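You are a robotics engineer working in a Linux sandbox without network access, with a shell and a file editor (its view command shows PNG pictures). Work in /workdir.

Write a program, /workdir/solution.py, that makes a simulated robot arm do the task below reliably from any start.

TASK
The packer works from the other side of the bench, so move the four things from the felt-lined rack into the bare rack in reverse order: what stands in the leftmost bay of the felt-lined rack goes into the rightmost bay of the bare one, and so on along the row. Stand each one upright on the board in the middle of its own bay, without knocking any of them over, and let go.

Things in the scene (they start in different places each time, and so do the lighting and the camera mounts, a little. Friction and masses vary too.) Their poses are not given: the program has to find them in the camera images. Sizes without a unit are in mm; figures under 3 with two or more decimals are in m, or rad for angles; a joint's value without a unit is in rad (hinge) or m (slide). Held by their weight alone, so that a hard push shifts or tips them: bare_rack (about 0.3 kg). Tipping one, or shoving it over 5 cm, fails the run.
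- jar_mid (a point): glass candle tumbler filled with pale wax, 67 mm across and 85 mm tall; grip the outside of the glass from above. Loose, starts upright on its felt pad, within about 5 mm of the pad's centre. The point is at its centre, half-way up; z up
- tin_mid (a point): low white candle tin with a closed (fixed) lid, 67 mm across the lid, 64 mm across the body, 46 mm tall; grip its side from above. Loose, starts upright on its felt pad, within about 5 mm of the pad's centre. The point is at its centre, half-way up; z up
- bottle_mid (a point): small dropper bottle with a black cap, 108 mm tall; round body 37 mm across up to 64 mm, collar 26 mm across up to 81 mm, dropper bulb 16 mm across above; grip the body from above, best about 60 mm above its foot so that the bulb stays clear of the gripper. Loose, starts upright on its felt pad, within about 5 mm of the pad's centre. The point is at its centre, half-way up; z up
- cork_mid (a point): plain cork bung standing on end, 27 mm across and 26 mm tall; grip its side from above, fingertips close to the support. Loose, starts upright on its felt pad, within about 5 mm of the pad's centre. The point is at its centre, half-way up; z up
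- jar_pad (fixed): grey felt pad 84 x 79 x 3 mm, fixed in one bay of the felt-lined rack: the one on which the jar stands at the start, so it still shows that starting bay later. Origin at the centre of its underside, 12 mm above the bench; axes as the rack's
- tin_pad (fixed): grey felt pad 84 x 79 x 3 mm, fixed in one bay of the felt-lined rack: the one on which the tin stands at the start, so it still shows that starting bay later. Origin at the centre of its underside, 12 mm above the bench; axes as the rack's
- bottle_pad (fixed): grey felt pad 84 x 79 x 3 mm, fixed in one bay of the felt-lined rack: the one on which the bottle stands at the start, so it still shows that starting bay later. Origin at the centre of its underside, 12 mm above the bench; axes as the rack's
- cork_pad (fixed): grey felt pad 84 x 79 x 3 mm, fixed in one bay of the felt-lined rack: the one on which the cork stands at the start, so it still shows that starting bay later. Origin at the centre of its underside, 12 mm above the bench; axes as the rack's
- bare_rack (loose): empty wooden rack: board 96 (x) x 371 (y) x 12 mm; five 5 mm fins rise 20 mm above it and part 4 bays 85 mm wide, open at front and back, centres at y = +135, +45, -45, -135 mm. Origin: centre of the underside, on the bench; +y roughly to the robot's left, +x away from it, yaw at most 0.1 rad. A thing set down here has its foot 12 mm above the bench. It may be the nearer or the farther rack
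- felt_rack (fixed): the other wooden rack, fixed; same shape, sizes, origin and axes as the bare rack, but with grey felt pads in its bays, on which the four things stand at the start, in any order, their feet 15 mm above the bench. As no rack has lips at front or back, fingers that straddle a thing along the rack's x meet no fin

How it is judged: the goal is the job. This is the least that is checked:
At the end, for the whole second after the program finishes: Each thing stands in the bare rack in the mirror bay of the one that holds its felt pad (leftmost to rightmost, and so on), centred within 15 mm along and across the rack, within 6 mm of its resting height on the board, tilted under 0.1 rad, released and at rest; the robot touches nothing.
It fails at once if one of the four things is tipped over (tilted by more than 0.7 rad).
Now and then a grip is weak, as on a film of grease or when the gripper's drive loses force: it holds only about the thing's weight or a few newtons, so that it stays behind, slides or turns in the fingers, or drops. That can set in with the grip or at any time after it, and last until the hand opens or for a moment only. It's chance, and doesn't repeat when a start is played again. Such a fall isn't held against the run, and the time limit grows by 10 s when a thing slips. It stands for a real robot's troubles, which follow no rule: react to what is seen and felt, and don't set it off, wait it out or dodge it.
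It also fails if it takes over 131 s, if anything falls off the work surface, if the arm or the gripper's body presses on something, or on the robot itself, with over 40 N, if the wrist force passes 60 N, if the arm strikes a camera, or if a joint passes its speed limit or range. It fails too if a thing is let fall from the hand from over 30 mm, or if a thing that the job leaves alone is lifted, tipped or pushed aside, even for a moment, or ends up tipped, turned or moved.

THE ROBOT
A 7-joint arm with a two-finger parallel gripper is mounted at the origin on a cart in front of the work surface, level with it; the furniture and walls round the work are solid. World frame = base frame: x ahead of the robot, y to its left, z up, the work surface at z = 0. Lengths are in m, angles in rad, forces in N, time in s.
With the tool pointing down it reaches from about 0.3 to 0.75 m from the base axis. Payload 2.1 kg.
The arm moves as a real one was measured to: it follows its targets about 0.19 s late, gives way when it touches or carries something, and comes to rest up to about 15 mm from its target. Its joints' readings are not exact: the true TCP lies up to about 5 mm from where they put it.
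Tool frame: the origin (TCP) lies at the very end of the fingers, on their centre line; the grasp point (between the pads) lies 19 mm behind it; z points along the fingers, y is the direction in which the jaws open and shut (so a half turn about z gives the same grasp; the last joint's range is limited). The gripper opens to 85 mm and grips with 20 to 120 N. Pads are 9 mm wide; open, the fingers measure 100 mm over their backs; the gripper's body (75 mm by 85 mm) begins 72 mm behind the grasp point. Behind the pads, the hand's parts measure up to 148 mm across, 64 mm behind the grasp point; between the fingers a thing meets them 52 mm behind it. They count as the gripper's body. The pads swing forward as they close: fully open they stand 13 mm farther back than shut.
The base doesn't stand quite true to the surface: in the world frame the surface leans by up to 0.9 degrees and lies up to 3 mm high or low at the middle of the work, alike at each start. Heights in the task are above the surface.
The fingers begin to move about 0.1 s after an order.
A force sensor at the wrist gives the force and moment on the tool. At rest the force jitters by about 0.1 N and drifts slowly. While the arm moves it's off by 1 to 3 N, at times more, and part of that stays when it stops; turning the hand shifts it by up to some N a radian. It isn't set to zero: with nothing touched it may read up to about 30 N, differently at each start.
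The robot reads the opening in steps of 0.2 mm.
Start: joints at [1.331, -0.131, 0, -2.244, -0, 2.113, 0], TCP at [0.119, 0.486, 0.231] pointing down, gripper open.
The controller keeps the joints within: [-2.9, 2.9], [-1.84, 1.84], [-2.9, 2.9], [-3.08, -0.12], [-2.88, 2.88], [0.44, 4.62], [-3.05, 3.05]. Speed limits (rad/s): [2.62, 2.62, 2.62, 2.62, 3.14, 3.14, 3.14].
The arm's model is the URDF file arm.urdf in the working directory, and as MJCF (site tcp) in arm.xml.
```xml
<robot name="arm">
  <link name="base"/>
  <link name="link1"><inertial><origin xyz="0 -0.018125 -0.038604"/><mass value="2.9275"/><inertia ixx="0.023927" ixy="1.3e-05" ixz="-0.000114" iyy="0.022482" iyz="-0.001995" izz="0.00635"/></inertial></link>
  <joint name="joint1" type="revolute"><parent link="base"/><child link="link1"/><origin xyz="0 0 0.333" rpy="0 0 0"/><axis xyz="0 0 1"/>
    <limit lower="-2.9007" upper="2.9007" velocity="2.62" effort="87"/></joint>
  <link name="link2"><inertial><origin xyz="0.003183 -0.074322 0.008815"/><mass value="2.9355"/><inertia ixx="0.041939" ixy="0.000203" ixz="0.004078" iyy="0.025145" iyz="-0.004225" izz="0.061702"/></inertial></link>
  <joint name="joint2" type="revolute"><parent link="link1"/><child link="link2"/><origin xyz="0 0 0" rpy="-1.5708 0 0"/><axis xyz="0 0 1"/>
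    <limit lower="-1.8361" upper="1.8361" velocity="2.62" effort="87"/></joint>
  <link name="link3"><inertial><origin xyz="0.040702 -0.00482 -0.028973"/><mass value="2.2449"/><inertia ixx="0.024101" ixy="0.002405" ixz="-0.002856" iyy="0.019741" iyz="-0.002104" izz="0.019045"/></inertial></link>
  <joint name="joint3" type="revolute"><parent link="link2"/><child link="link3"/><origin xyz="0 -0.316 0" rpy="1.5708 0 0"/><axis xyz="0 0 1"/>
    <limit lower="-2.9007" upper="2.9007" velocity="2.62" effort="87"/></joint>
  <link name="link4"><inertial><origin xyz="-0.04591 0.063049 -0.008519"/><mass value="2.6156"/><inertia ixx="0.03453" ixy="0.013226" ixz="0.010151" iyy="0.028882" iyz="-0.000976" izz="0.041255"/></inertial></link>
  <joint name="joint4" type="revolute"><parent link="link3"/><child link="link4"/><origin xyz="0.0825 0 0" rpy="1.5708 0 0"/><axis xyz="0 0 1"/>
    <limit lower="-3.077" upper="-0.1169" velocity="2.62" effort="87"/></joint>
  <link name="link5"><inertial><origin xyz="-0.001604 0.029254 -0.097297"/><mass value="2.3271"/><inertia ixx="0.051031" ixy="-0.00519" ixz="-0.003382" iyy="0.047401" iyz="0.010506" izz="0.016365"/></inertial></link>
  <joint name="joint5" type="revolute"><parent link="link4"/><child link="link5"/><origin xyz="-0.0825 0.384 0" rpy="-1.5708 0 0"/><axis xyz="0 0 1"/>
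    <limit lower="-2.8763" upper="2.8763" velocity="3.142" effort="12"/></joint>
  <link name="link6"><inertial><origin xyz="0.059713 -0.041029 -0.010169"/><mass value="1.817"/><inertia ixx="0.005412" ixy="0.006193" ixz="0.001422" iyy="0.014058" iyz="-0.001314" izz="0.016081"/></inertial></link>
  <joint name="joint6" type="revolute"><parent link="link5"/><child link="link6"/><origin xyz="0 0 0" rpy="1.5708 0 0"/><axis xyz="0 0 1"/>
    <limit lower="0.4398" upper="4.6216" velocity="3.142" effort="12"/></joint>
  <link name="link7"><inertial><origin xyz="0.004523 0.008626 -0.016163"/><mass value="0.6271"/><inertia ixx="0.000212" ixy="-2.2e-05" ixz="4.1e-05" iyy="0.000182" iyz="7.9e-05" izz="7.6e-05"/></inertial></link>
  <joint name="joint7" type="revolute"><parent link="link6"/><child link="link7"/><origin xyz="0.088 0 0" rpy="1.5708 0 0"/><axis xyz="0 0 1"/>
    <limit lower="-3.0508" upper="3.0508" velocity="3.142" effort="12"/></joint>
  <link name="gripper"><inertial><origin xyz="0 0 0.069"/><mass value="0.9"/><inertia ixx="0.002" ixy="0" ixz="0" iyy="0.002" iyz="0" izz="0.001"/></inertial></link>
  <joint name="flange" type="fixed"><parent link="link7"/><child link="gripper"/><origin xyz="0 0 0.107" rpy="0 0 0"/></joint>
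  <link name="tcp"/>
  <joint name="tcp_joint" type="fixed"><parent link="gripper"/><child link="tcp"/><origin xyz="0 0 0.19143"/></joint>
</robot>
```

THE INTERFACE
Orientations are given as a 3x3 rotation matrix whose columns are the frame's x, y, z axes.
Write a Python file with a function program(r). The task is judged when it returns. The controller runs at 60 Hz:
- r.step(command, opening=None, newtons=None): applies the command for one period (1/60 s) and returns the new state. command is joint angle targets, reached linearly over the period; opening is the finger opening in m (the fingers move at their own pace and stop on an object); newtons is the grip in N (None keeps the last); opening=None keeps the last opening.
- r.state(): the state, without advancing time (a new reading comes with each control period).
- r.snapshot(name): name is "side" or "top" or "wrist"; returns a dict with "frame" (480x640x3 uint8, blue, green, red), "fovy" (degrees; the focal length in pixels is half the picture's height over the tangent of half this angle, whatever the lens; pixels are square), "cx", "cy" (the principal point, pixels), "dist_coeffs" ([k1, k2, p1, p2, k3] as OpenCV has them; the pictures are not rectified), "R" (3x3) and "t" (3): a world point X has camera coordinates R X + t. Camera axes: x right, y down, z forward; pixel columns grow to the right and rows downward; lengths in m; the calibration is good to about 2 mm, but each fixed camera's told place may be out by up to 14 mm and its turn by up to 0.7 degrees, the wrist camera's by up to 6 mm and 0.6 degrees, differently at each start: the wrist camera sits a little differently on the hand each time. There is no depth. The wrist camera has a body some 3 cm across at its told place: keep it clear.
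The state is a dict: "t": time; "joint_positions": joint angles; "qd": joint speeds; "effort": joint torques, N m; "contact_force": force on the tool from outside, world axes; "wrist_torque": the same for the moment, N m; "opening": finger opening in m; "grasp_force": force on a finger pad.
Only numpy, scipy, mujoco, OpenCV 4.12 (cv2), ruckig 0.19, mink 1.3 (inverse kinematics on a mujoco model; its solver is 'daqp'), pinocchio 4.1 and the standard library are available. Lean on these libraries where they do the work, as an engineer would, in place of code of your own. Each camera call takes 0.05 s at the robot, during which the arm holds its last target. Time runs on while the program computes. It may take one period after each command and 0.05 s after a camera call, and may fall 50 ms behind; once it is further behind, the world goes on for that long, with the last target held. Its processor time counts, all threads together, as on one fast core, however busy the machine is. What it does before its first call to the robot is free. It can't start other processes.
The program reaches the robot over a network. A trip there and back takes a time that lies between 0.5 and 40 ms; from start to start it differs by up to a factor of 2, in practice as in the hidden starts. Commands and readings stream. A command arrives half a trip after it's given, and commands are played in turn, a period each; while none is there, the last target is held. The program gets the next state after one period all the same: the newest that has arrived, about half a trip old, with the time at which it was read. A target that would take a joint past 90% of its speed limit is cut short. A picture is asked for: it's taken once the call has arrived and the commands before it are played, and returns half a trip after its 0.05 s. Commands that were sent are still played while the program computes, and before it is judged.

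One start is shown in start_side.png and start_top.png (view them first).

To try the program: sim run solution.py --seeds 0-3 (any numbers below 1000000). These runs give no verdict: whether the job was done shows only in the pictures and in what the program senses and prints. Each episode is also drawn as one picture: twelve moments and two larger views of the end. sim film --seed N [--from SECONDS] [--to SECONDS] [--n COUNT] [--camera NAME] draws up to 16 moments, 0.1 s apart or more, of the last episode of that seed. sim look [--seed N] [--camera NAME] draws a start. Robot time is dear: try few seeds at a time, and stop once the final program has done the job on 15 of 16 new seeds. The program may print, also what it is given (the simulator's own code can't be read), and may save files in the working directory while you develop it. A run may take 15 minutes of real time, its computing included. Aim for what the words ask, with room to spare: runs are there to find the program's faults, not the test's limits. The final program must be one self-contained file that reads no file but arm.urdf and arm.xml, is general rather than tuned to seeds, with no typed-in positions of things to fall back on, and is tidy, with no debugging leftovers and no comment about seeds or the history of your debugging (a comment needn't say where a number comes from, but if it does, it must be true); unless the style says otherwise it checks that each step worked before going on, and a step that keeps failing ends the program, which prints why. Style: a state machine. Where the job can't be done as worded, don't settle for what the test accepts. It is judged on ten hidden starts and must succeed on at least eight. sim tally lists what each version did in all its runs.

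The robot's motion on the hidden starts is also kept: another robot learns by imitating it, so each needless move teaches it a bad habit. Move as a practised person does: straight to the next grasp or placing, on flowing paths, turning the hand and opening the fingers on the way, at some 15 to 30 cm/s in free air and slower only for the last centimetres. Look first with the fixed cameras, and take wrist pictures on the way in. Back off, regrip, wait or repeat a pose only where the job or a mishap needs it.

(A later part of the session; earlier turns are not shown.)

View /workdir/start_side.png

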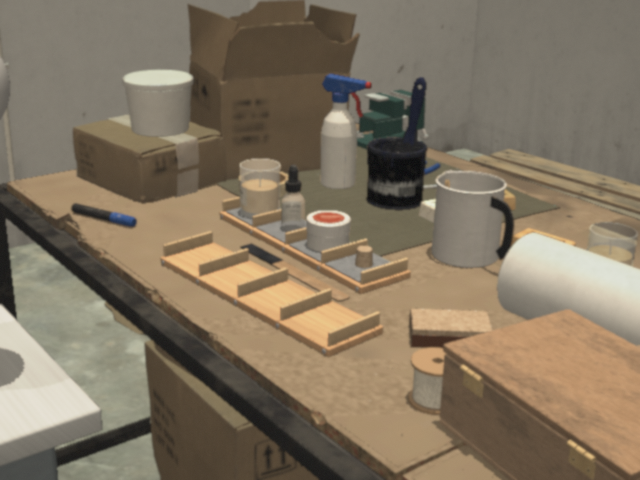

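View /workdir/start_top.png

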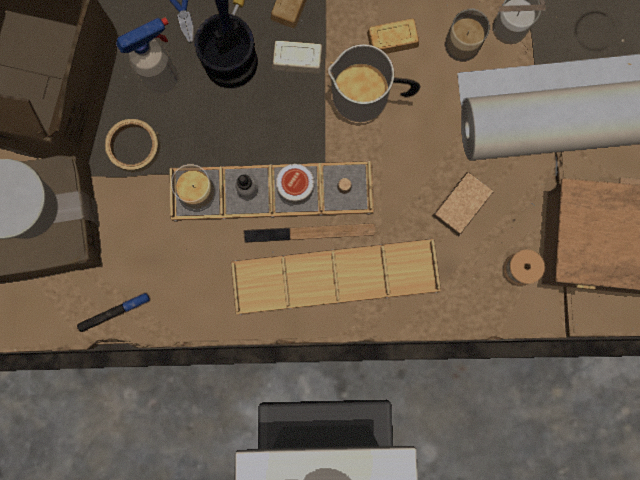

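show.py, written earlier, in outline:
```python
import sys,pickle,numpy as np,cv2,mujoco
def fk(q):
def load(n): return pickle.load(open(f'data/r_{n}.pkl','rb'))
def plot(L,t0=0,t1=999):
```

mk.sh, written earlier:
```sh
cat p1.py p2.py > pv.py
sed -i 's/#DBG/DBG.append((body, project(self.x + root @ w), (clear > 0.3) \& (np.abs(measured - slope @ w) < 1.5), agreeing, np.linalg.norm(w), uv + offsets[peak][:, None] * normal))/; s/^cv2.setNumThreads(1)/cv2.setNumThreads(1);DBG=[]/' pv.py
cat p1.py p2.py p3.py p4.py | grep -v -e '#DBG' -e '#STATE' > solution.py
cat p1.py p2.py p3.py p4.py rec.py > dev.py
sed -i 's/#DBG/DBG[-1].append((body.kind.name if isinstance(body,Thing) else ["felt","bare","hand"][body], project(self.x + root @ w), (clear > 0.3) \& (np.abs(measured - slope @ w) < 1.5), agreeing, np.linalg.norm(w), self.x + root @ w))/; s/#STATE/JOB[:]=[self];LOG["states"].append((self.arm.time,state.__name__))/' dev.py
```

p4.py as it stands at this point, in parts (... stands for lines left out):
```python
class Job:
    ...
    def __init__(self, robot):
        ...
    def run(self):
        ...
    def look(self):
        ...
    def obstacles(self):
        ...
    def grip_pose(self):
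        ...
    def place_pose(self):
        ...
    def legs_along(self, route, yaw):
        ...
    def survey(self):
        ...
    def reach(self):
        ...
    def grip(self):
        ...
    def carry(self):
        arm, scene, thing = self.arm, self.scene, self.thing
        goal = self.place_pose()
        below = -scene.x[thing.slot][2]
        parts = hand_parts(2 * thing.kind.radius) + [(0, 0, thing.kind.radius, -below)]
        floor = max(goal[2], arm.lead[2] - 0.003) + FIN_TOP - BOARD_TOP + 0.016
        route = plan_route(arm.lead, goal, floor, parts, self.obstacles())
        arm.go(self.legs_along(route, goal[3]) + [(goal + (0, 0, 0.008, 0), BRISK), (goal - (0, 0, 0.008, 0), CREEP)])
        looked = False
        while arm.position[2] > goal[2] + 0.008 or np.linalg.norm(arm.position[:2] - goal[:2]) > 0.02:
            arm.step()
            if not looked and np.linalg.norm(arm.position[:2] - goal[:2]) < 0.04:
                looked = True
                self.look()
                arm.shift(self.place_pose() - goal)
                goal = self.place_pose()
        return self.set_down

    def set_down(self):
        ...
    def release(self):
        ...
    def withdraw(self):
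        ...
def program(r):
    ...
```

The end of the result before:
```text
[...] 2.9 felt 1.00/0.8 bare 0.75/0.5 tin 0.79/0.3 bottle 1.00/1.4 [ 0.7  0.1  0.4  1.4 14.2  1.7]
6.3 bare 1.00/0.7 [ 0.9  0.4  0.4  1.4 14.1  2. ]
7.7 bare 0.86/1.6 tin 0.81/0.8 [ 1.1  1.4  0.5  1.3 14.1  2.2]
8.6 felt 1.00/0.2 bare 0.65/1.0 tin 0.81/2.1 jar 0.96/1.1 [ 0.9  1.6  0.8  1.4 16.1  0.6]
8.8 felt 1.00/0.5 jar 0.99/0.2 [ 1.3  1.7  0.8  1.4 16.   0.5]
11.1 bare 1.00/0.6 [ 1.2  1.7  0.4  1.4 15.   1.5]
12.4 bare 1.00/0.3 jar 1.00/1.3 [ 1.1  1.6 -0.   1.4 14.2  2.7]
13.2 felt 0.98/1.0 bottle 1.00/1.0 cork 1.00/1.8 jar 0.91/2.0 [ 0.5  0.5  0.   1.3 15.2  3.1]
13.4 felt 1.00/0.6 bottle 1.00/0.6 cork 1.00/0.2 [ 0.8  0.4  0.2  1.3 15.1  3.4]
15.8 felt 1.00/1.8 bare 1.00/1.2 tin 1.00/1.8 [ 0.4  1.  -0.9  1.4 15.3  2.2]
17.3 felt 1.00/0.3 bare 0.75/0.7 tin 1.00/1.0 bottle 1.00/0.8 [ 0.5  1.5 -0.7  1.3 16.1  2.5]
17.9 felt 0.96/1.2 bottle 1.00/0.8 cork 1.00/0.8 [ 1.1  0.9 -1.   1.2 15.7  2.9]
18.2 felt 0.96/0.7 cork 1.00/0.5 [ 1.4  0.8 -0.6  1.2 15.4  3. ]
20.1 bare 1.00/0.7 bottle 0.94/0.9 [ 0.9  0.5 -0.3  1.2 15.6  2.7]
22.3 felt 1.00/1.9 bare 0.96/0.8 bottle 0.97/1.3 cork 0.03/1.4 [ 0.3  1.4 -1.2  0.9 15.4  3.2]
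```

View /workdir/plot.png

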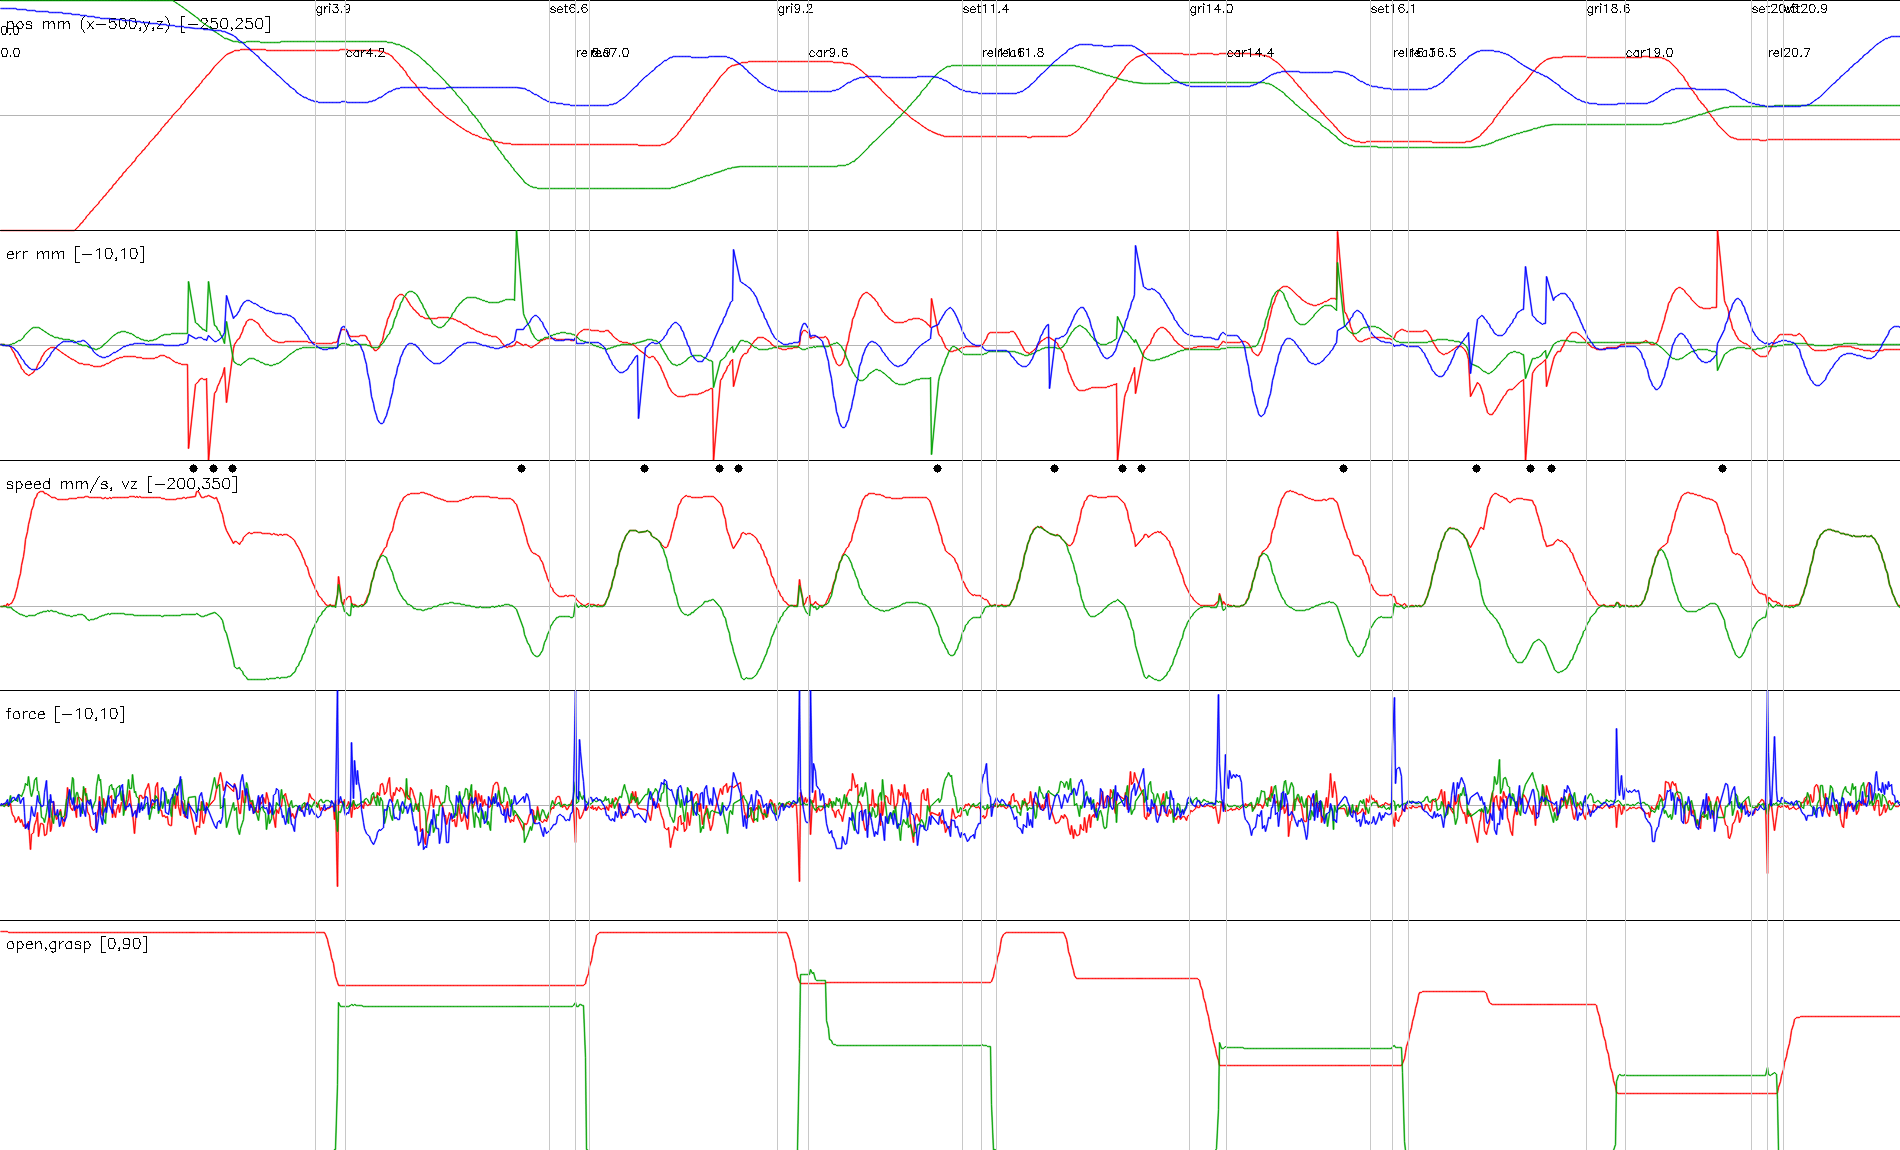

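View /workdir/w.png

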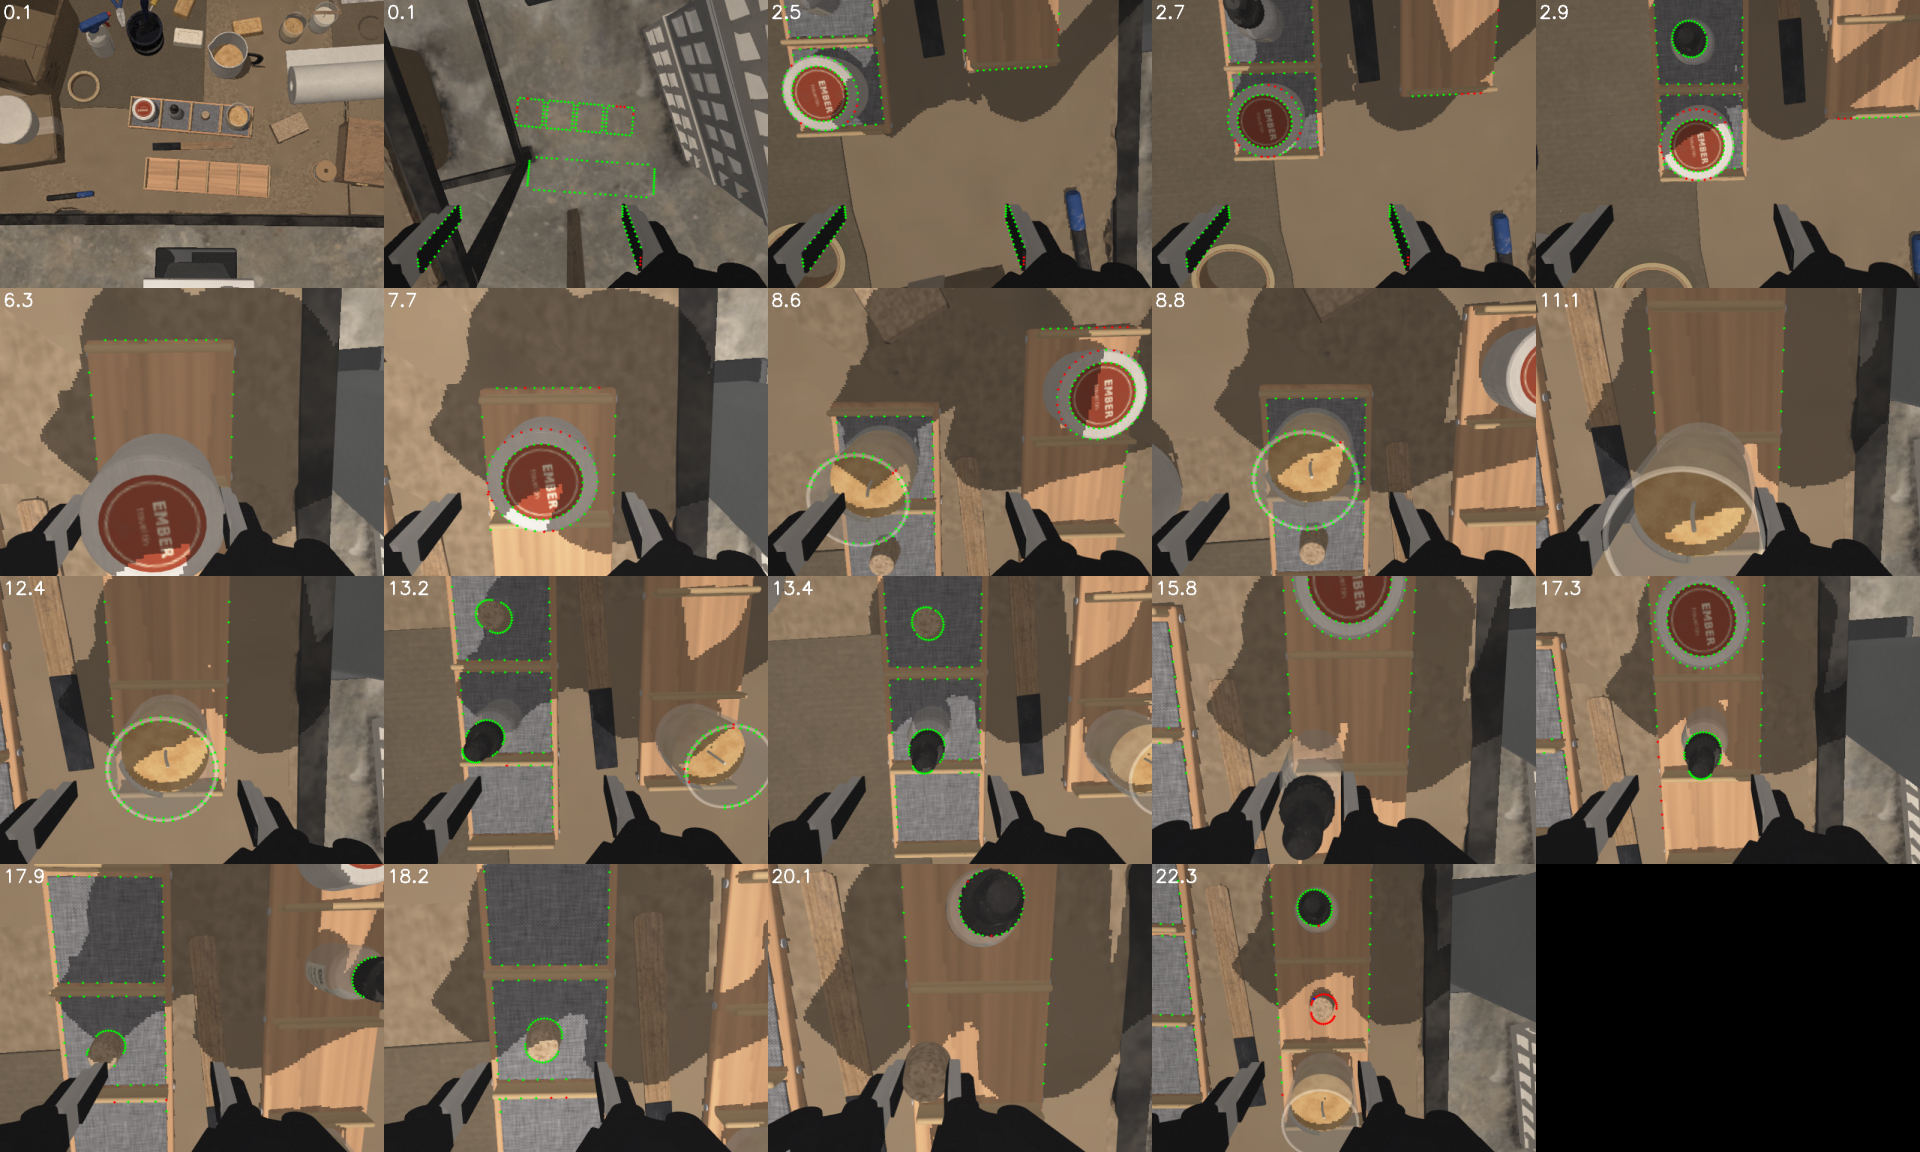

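```bash
cd /workdir; python - <<'E'
s=open('p4.py').read()
s=s.replace("        while arm.position[2] > goal[2] + 0.008 or np.linalg.norm(arm.position[:2] - goal[:2]) > 0.02:\n","        while (arm.position[2] > goal[2] + 0.008 or np.linalg.norm(arm.position[:2] - goal[:2]) > 0.02) and arm.legs:\n")
open('p4.py','w').write(s)
E
sh mk.sh; time sim run dev.py --seeds 1-8 | tee o1.txt
```

```text
seed 1: ran (24.85 s, 1.3 s of it while the program computed)
  peaks (forces smoothed over 0.04 s; joint_speed as a share of its limit): {'wrist_N': 10.79, 'joint_speed': 0.39}
  printed:
    felt rack, left to right: tin, jar, cork, bottle
    grip tin True [-0.0004  0.0011 -0.0104] 0.064529 55.891759427944656
    down [-0.0003  0.0005  0.0004]
    tin True [0.0017 0.0019 0.0003]
    grip bottle True [-0.0005  0.0004 -0.0437] 0.032524 39.7822684617131
    down [-0.0006 -0.0003 -0.0084]
    bottle False [-0.0008 -0.0004  0.    ]
    grip jar True [ 0.0005  0.0011 -0.0352] 0.064875 70.7204228763868
    down [0.0002 0.0002 0.0016]
    jar True [0.003  0.0012 0.0006]
    grip cork True [ 0.0004  0.0001 -0.0061] 0.022317 29.28308857758438
    down [-0.0012 -0.0011 -0.0001]
    cork False [-0.0011 -0.0011  0.    ]
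    LOG bf546bb
seed 2: ran (23.76 s, 0.64 s of it while the program computed)
  peaks (forces smoothed over 0.04 s; joint_speed as a share of its limit): {'wrist_N': 9.79, 'joint_speed': 0.38}
  printed:
    felt rack, left to right: cork, tin, bottle, jar
    grip cork True [-0.0003  0.0003 -0.0058] 0.022317 29.325930311633783
    down [0.0001 0.001  0.0005]
    cork False [0.0001 0.001  0.    ]
    grip jar True [ 0.0007  0.0005 -0.0342] 0.065221 69.33037831549042
    down [-0.0002 -0.0012 -0.0003]
    jar True [ 0.0019 -0.0014  0.0003]
    grip tin True [ 0.0002  0.0007 -0.0108] 0.06401 56.14507522695931
    down [ 0.0014  0.0007 -0.0012]
    tin True [0.003  0.002  0.0002]
    grip bottle True [-0.0001  0.0003 -0.0439] 0.032351 39.87799608366913
    down [0.0006 0.0001 0.0014]
    bottle True [ 0.0026  0.0007 -0.0001]
    LOG 9d3849d
seed 3: ran (24.07 s, 1.2 s of it while the program computed)
  peaks (forces smoothed over 0.04 s; joint_speed as a share of its limit): {'wrist_N': 11.17, 'joint_speed': 0.38}
  printed:
    felt rack, left to right: jar, cork, tin, bottle
    grip jar True [ 0.0003  0.0013 -0.0344] 0.065048 70.80858686459578
    down [0.001  0.0007 0.0032]
    jar True [0.0016 0.0019 0.0001]
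    grip bottle True [-0.0004  0.0004 -0.0438] 0.033216 40.40261655813083
    down [ 0.0003 -0.0009 -0.0007]
    bottle True [ 0.0024 -0.0005 -0.0001]
    grip cork True [ 0.0001  0.0002 -0.006 ] 0.022317 29.287688121494284
    down [0.     0.001  0.0014]
    cork False [-0.     0.001  0.   ]
    grip tin True [ 0.0002  0.0007 -0.0109] 0.064356 56.615943782499585
    down [-0.0003 -0.0002 -0.0004]
    tin True [ 0.0003 -0.0002 -0.0001]
    LOG 9319008
seed 4: ran (23.69 s, 1.07 s of it while the program computed)
  peaks (forces smoothed over 0.04 s; joint_speed as a share of its limit): {'wrist_N': 10.82, 'joint_speed': 0.39}
  printed:
    felt rack, left to right: jar, tin, cork, bottle
    grip jar True [-0.0001  0.0011 -0.0343] 0.064356 71.75976775120944
    down [ 0.0006 -0.0001  0.0026]
    jar True [0.0026 0.0004 0.0005]
    grip bottle True [ 0.0004  0.0003 -0.0438] 0.033216 39.99695409525884
    down [-0.0004 -0.0005  0.0035]
    bottle True [0.0022 0.0006 0.0001]
    grip tin True [-0.0001  0.0011 -0.0105] 0.064356 56.7456467489842
    down [-0.0004  0.0001  0.0005]
    tin True [0.0022 0.0011 0.0003]
    grip cork True [ 0.0006  0.0001 -0.0059] 0.02249 29.23413064487704
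    down [-0.0011 -0.0011  0.0027]
    cork False [-0.0011 -0.0011  0.    ]
    LOG 9507c22
seed 5: ran (22.62 s, 0.54 s of it while the program computed)
  peaks (forces smoothed over 0.04 s; joint_speed as a share of its limit): {'wrist_N': 10.38, 'joint_speed': 0.37}
  printed:
    felt rack, left to right: bottle, cork, tin, jar
    grip bottle True [-0.0003  0.0004 -0.0428] 0.033562 40.35150804367731
    down [-0.0005  0.0006 -0.0006]
    bottle True [ 0.0018  0.0005 -0.    ]
    grip jar True [-0.0001  0.0008 -0.0345] 0.065221 69.99119066848493
    down [-0.0003 -0.0017  0.0008]
    jar True [ 0.0038 -0.      0.0005]
    grip cork True [-0.0002 -0.0001 -0.0061] 0.022144 29.218661552304184
    down [-0.0008  0.0006  0.0032]
    cork False [-0.0008  0.0005  0.    ]
    grip tin True [ 0.0007  0.0005 -0.0102] 0.06401 56.45649552316172
    down [-0.0008 -0.0013  0.001 ]
    tin True [ 0.0033  0.0001 -0.0001]
    LOG ea3ffa1
seed 6: ran (22.88 s, 0.44 s of it while the program computed)
  peaks (forces smoothed over 0.04 s; joint_speed as a share of its limit): {'wrist_N': 9.83, 'joint_speed': 0.38}
  printed:
    felt rack, left to right: cork, jar, bottle, tin
    grip cork True [-0.0002  0.0004 -0.0055] 0.022317 29.34829790960066
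    down [-0.0009  0.001   0.0025]
    cork False [-0.0008  0.0011  0.    ]
    grip tin True [ 0.001   0.0018 -0.0101] 0.064356 56.183217913785484
    down [-0.0022  0.0005  0.0028]
    tin True [0.0019 0.0056 0.0004]
    grip jar True [-0.0011  0.0009 -0.0348] 0.064529 68.99116614869205
    down [0.0001 0.0006 0.0004]
    jar True [0.0038 0.0013 0.0004]
    grip bottle True [-0.0001  0.0005 -0.0439] 0.032524 39.94984702192596
    down [-0.     -0.0005  0.0016]
    bottle True [ 0.0023  0.0008 -0.0001]
    LOG 7b3ae4
seed 7: ran (23.26 s, 0.57 s of it while the program computed)
  peaks (forces smoothed over 0.04 s; joint_speed as a share of its limit): {'wrist_N': 11.33, 'joint_speed': 0.38}
  printed:
    felt rack, left to right: tin, cork, jar, bottle
    grip tin True [-0.0003  0.0012 -0.0107] 0.064356 56.26886400411536
    down [-0.0001  0.001  -0.0002]
    tin True [0.0014 0.0026 0.0003]
    grip bottle True [-0.      0.0003 -0.0437] 0.032697000000000004 40.0750079836871
    down [-0.0005 -0.0008  0.0018]
    bottle True [ 0.0011 -0.0004 -0.0001]
    grip cork True [-0.0001  0.0002 -0.0058] 0.02249 29.303553681293124
    down [-0.0001 -0.      0.001 ]
    cork False [-0.0001 -0.      0.    ]
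    grip jar True [-0.0001  0.0007 -0.0348] 0.06539400000000001 70.55509534361136
    down [-0.     -0.0008  0.0008]
    jar True [ 0.0033 -0.0001  0.0002]
    LOG bf8f7f
seed 8: ran (24.12 s, 0.72 s of it while the program computed)
  peaks (forces smoothed over 0.04 s; joint_speed as a share of its limit): {'wrist_N': 10.0, 'joint_speed': 0.38}
  printed:
    felt rack, left to right: cork, jar, tin, bottle
    grip cork True [ 0.      0.0004 -0.0059] 0.02249 29.290340212519368
    down [-0.0014  0.0007 -0.0003]
    cork False [-0.0014  0.0007  0.    ]
    grip bottle True [-0.0002  0.0003 -0.0437] 0.033562 40.06408552217181
    down [ 0.0006 -0.0008 -0.0007]
    bottle True [ 0.0018 -0.0006 -0.0002]
    grip jar True [-0.0003  0.0007 -0.0344] 0.065048 69.42751096445136
    down [-0.001   0.0012  0.0016]
    jar True [0.0026 0.0016 0.0006]
    grip tin True [-0.0002  0.0007 -0.0109] 0.06401 56.04471189828473
    down [-0.0003  0.0001  0.0007]
    tin True [-0.0002  0.0003 -0.0001]
    LOG 2ecd529
seed 1 drawn, picture: /workdir/pics/film_25_1.png
seed 2 drawn, picture: /workdir/pics/film_25_2.png
seed 3 drawn, picture: /workdir/pics/film_25_3.png
seed 4 drawn, picture: /workdir/pics/film_25_4.png
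seed 5 drawn, picture: /workdir/pics/film_25_5.png
seed 6 drawn, picture: /workdir/pics/film_25_6.png
seed 7 drawn, picture: /workdir/pics/film_25_7.png
seed 8 drawn, picture: /workdir/pics/film_25_8.png
8 run

real	5m49.041s
user	0m0.057s
sys	0m0.018s
```

```bash
cd /workdir; python show.py bf546bb 8.5 14; cat > gf.py <<'E'
from show import *
import re
for n in re.findall(r'LOG (\w+)',open(sys.argv[1]).read()):
    L=load(n);st=L['states']+[(999,'')];o=n+': '
    for i,(t,s) in enumerate(st):
        if s=='carry':
            S=[x[2] for x in L['steps'] if t<=x[2]['t']<st[min(i+2,len(st)-1)][0]]
            if S:g=np.array([x['grasp_force'] for x in S]);op=np.array([x['opening'] for x in S])*1e3;o+=' | F %.0f-%.0f o %.1f-%.1f'%(g.min(),g.max(),op.min(),op.max())
    print(o)
E
python gf.py o1.txt
```

View /workdir/plot.png

View /workdir/pics/film_25_1.png

```text
8.8 felt 1.00/1.5 tin 0.96/1.7 cork 1.00/0.8 bottle 1.00/1.3 [ 1.1  2.1 -0.2  0.5 17.7  5.1]
9.0 felt 0.93/0.7 tin 0.85/0.4 cork 1.00/0.2 bottle 1.00/0.6 [ 1.6  2.  -0.1  0.5 17.2  5.9]
11.8 felt 1.00/3.3 bare 0.59/1.1 [ 0.4  0.1 -1.3  0.3 18.   9.2]
bf546bb:  | F 56-58 o 64.5-64.5 | F 0-40 o 0.0-34.9 | F 71-74 o 64.9-64.9 | F 29-29 o 22.3-22.3
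9d3849d:  | F 29-29 o 22.3-22.3 | F 69-72 o 65.2-65.2 | F 25-58 o 64.0-65.2 | F 40-40 o 32.4-32.4
9319008:  | F 15-75 o 64.9-66.1 | F 40-41 o 33.2-33.2 | F 29-29 o 22.1-22.3 | F 57-58 o 64.4-64.4
9507c22:  | F 72-75 o 64.4-64.4 | F 40-40 o 33.2-33.2 | F 57-58 o 64.4-64.4 | F 29-29 o 22.5-22.5
ea3ffa1:  | F 40-40 o 33.6-33.6 | F 70-73 o 65.2-65.4 | F 29-29 o 22.0-22.1 | F 56-58 o 64.0-64.0
7b3ae4:  | F 29-29 o 22.3-22.3 | F 49-59 o 64.0-64.4 | F 69-71 o 64.5-64.5 | F 40-40 o 32.5-32.5
bf8f7f:  | F 56-58 o 64.4-64.4 | F 40-40 o 32.7-32.7 | F 29-30 o 22.3-22.5 | F 70-73 o 65.4-65.4
2ecd529:  | F 29-29 o 22.5-22.5 | F 40-40 o 33.6-33.6 | F 69-71 o 65.0-65.0 | F 56-58 o 64.0-64.0
```

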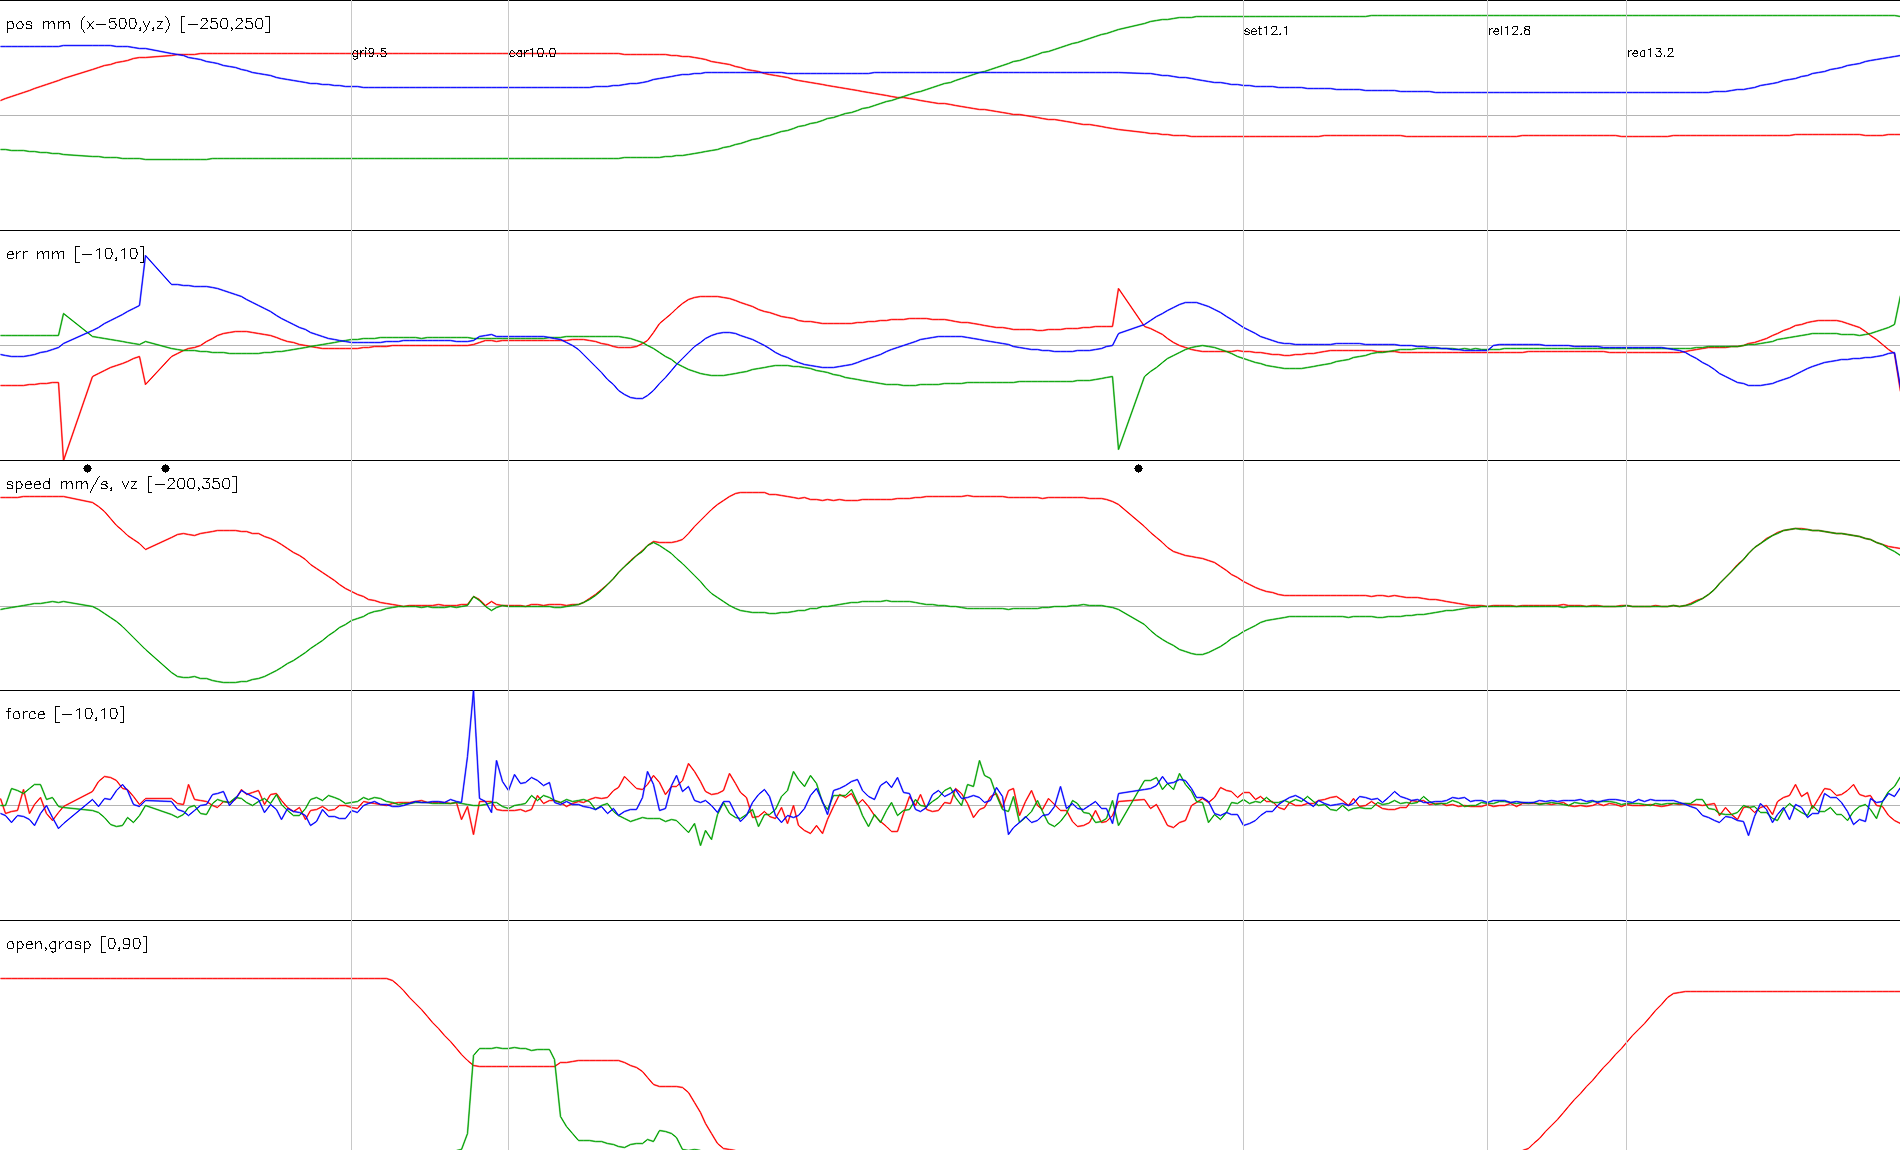

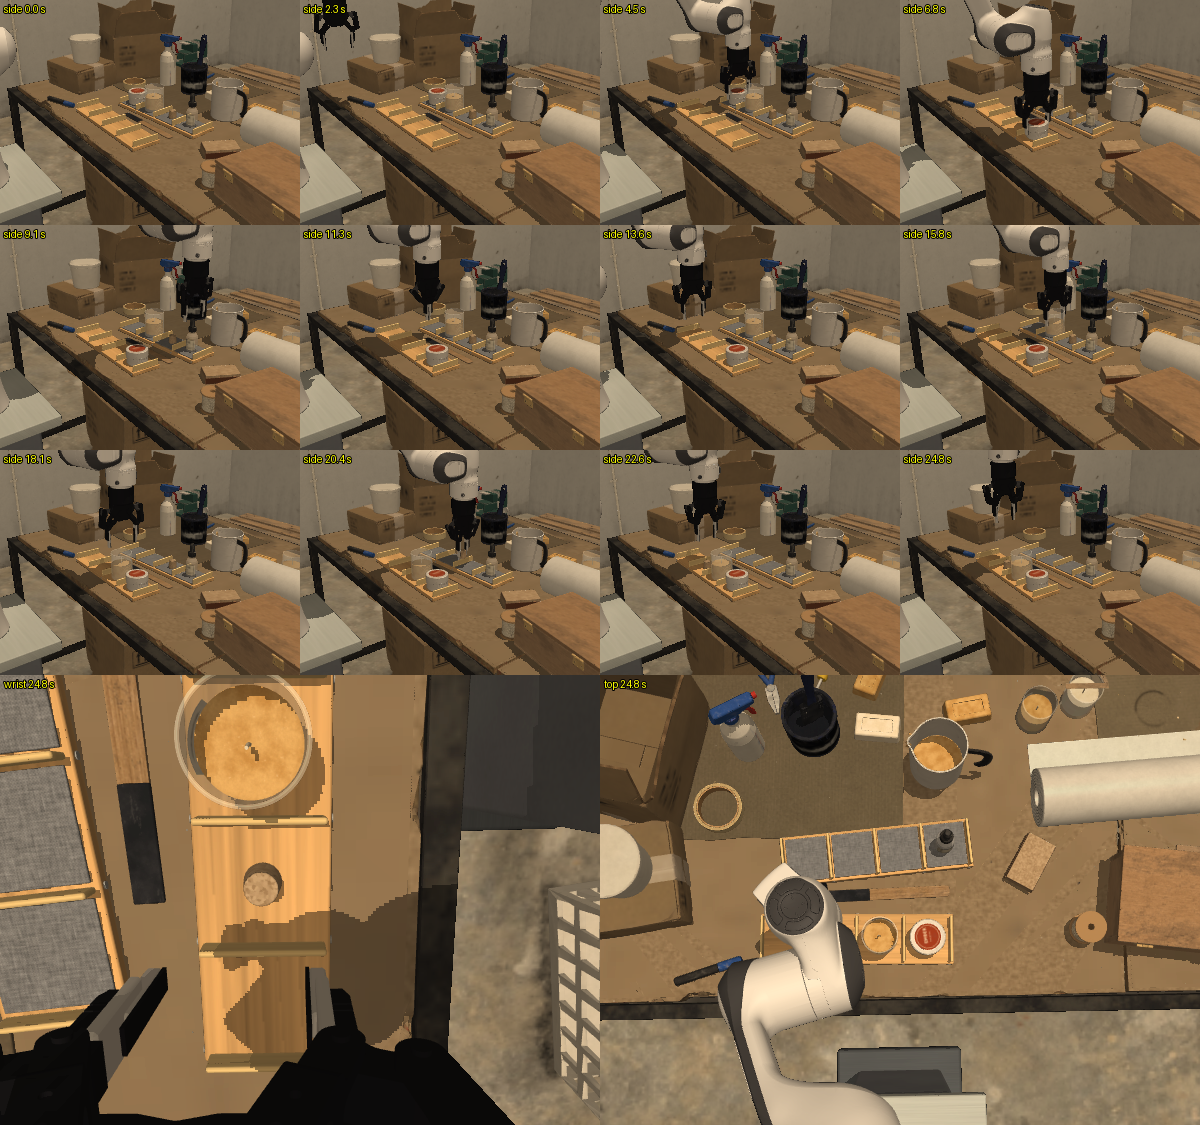

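```bash
cd /workdir; cat > ev.py <<'E'
from show import *
import re
names=sys.argv[1:] if not sys.argv[1].endswith('txt') else re.findall(r'LOG (\w+)',open(sys.argv[1]).read())
for n in names:
    L=load(n);st=L['states']+[(999,'')]
    for i,(t,s) in enumerate(st):
        if s=='carry':
            S=[x[2] for x in L['steps'] if t<=x[2]['t'] and x[2]['t']<st[min(i+2,len(st)-1)][0]]
            g=np.array([x['grasp_force'] for x in S])
            if len(g) and g.min()<.88*g[0]:
                k=np.argmax(g<.93*g[0]);print(n,'carry at',t,'onset',S[k]['t']);T=S[max(k-2,0):k+40]
                print(' F',np.array([x['grasp_force'] for x in T]));print(' o',np.array([x['opening']*1e3 for x in T]));print(' z',np.array([fk(x['joint_positions'])[0][2]*1e3 for x in T[::3]]),'end F %.0f o %.1f'%(g[-1],S[-1]['opening']*1e3))
E
python ev.py e39d335; python ev.py o1.txt
```

```text
e39d335 carry at 9.575 onset 9.7917
 F [66.3 66.3 50.6 47.6 43.4 42.7 41.7 41.3 41.1 40.9 40.9 40.8 40.8 40.8 40.8 40.8 40.8 40.8 40.8 40.8 40.8 40.8 40.8 40.8 40.8 40.8 40.8 40.8 40.8 40.8 40.8 40.8 40.8 40.8 40.8 40.8 40.8 40.8 40.8 40.8 40.8 40.8]
 o [65.  65.  65.4 65.4 65.6 65.6 65.6 65.6 65.6 65.6 65.6 65.6 65.6 65.6 65.6 65.6 65.6 65.6 65.6 65.6 65.6 65.6 65.6 65.6 65.6 65.6 65.6 65.6 65.6 65.6 65.6 65.6 65.6 65.6 65.6 65.6 65.6 65.6 65.6 65.6 65.6 65.6]
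 z [50.7 51.  52.2 55.  59.8 65.7 71.6 76.4 79.8 81.9 82.9 83.2 83.1 82.8] end F 41 o 65.6
bf546bb carry at 9.9667 onset 10.1
 F [39.5 39.5 35.3 13.   9.3  6.6  3.7  3.7  3.6  3.4  3.1  2.7  2.2  1.4  1.1  2.   2.4  2.7  4.2  3.2  7.5  7.1  6.6  4.8  0.2  0.   0.3  0.   0.   0.   0.   0.   0.   0.   0.   0.   0.   0.   0.   0.   0.   0. ]
 o [32.5 32.5 32.7 34.1 34.4 34.6 34.9 34.9 34.9 34.9 34.9 34.9 34.9 34.9 34.3 33.2 32.2 30.8 28.2 25.6 24.7 24.7 24.7 24.7 24.6 22.5 18.5 14.5 10.4  6.4  2.4  0.7  0.2  0.   0.   0.   0.   0.   0.   0.   0.   0. ]
 z [60.1 60.1 60.2 60.9 63.2 67.6 73.8 81.1 87.  91.  92.9 93.3 92.8 92. ] end F 0 o 0.0
9d3849d carry at 13.9 onset 14.0667
 F [56.6 56.6 38.2 30.3 30.  26.8 26.5 25.8 25.3 25.  24.9 25.1 25.1 25.1 25.1 25.1 25.1 25.1 25.1 25.1 25.1 25.1 25.1 25.1 25.1 25.1 25.1 25.1 25.1 25.1 25.1 25.1 25.1 25.1 25.1 25.1 25.1 25.1 25.1 25.1 25.1 25.1]
 o [64.  64.  64.5 64.9 64.9 65.  65.  65.  65.  65.  65.  65.  65.  65.  65.  65.  65.  65.  65.  65.  65.  65.  65.  65.  65.  65.  65.  65.  65.  65.  65.  65.  65.  65.  65.  65.  65.  65.  65.  65.  65.  65. ]
 z [27.1 27.1 27.3 28.6 31.8 36.7 42.7 48.6 53.4 56.8 58.8 59.9 60.3 60.2] end F 25 o 65.2
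9319008 carry at 4.7083 onset 4.8583
 F [70.1 69.8 34.2 26.9 18.4 18.3 16.9 16.1 15.9 15.5 15.1 14.6 73.9 73.9 73.9 73.9 73.9 73.9 73.9 73.9 73.9 73.9 73.9 73.9 73.9 73.9 73.9 73.9 74.  74.  74.  74.  74.  74.  74.  74.  74.  74.  74.  74.  74.  74. ]
 o [65.  65.  65.7 65.9 66.1 66.1 66.1 66.1 66.1 66.1 66.1 66.1 64.9 64.9 64.9 64.9 64.9 64.9 64.9 64.9 64.9 64.9 64.9 64.9 64.9 64.9 64.9 64.9 64.9 64.9 64.9 64.9 64.9 64.9 64.9 64.9 64.9 64.9 64.9 64.9 64.9 64.9]
 z [51.5 51.4 51.4 52.3 54.8 58.9 64.2 69.7 74.6 78.2 80.6 82.1 82.9 83.4] end F 75 o 64.9
7b3ae4 carry at 8.8917 onset 9.1083
 F [54.2 53.1 51.3 48.8 58.9 57.5 57.4 57.4 57.4 57.4 57.4 57.4 57.4 57.4 57.5 57.5 57.5 57.5 57.5 57.5 57.5 57.5 57.5 57.5 57.5 57.5 57.5 57.5 57.5 57.5 57.5 57.5 57.5 57.5 57.5 57.5 57.5 57.5 57.5 57.5 57.5 57.5]
 o [64.4 64.4 64.4 64.4 64.  64.  64.  64.  64.  64.  64.  64.  64.  64.  64.  64.  64.  64.  64.  64.  64.  64.  64.  64.  64.  64.  64.  64.  64.  64.  64.  64.  64.  64.  64.  64.  64.  64.  64.  64.  64.  64. ]
 z [28.2 29.  31.  34.2 38.9 44.5 49.8 54.2 57.3 59.1 60.1 60.6 60.7 60.6] end F 58 o 64.0
```

```bash
cd /workdir; cat > t5.py <<'E'
from show import *
import re
names=['e39d335']+re.findall(r'LOG (\w+)',open('o1.txt').read());ims=[]
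for n in names:
    L=load(n);st=L['states']
    for i,(t,s) in enumerate(st):
        if s=='set_down' and n in names[3:6]:
            S=[x[2] for x in L['steps'] if t-.1<=x[2]['t']<st[i+1][0]+.12];print(np.array([x['contact_force'][2] for x in S])-S[0]['contact_force'][2])
    for nme,t,p,D in L['pics']:
        for b,uv,ok,a,w,x in D:
            if b=='cork' and a<.5 and len(ims)<16 and (not ims or last!=n):
                last=n;im=cv2.getRectSubPix(cv2.imdecode(p['frame'],1),(121,121),tuple(uv.mean(0)));B,G,R=cv2.split(cv2.GaussianBlur(im.astype('f'),(5,5),.8))
                f=lambda c,k:cv2.cvtColor(np.uint8(np.clip(128+(c-np.median(c))*k,0,255)),8)
                ims.append(cv2.resize(np.vstack([im,f((R-B)/(R+B+20),1000),f((R-G)/(R+G+20),1000)]),None,fx=1.7,fy=1.7))
cv2.imwrite('w.png',np.hstack(ims))
E
python t5.py
```

View /workdir/w.png

```text
[ 0.  -0.2 -0.2  0.3  0.4  0.4 -0.  -0.8 -0.7  0.1  0.3  0.6  2.8 13.5  2.2  1.6  7.3  5.1  2.9  3.4  2. ]
[ 0.  -0.8 -1.  -0.5 -0.7 -0.8 -1.  -0.5 -0.4 -0.2  0.7  0.9  0.9  0.8  0.4  0.3  0.3  0.4  0.5  0.4  0.5  4.6 13.   3.4  5.8  4.8  4.3  3.5  1.3]
[ 0.  -0.7 -1.  -0.9 -0.9 -1.7 -1.5 -0.7 -1.2 -0.5 -0.6 -0.2 -0.3  0.1  0.1  0.3  0.2  0.1 15.   3.9  0.9  3.3  6.5  4.8  1.5 -0.3]
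[ 0.   0.2 -0.1 -0.6 -0.6 -1.  -1.  -0.7 -1.  -1.3 -1.  -0.6 -0.6 -0.7 -0.5 -0.5 -0.1 -0.9 -0.5 -0.8 30.7  2.5  1.8  5.8  4.1  3.6  3.3  0.3]
[ 0.  -0.8 -0.9 -0.6 -0.5  0.1  0.1  0.  -0.2 -0.   0.2  0.3  0.1 -0.3 16.2  1.4  1.9  9.6  3.7  6.3  4.4  1.8]
[ 0.   0.4  0.5  0.3  0.3  0.8  1.   1.2  1.3  1.7  1.9 17.3  4.5  5.4  6.2  5.5  6.   4.7  2.4]
[ 0.   0.4 -0.4 -0.9 -0.2 -0.2 -0.5 -0.6 -0.3  0.4  0.6  0.2  0.5  0.3  0.6  1.   0.8  0.8  1.7 13.5  1.9  1.3  2.4  9.5  3.6  1.3  1.1]
[ 0.  -0.6 -1.2 -1.2 -0.8 -1.1 -1.7 -1.5 -1.5 -1.7 -0.9 -0.4 -0.4 -0.5 18.1  4.8  0.  -0.2  2.4  4.8  0.9 -0.5]
[ 0.  -0.2 -0.2  0.2 -0.9 -1.1 -0.9 -0.5 -0.2 -0.2 -0.3 -0.8 -0.2 -0.   0.3  0.2  0.1  0.2 -0.1 -0.1 -0.2 17.7  1.6  0.8  6.2  4.7  3.1  3.5  2.4]
[ 0.   0.4  0.  -0.2 -0.2  0.1 -0.1  0.5  0.6  1.2  0.9  1.1  1.5  1.7  1.5  1.8  2.3  1.8  1.6  1.6 12.7  8.1  2.1  1.6  1.6  7.7  6.3  1.4]
[ 0.  -1.  -0.8 -1.2 -1.8 -1.2 -1.3 -0.6 -0.6 -0.8 -0.2 -0.6 -0.4 19.8  3.9  0.1  0.2  6.6  6.3  2.8 -0.6]
[ 0.  -0.   0.4 -0.1 -0.6 -0.8  0.1 -0.  -0.   0.1  0.5  0.8  0.7  1.1  1.2  0.8  0.9 23.9  3.7  1.5  1.6  2.  10.2  6.   1.7]
```

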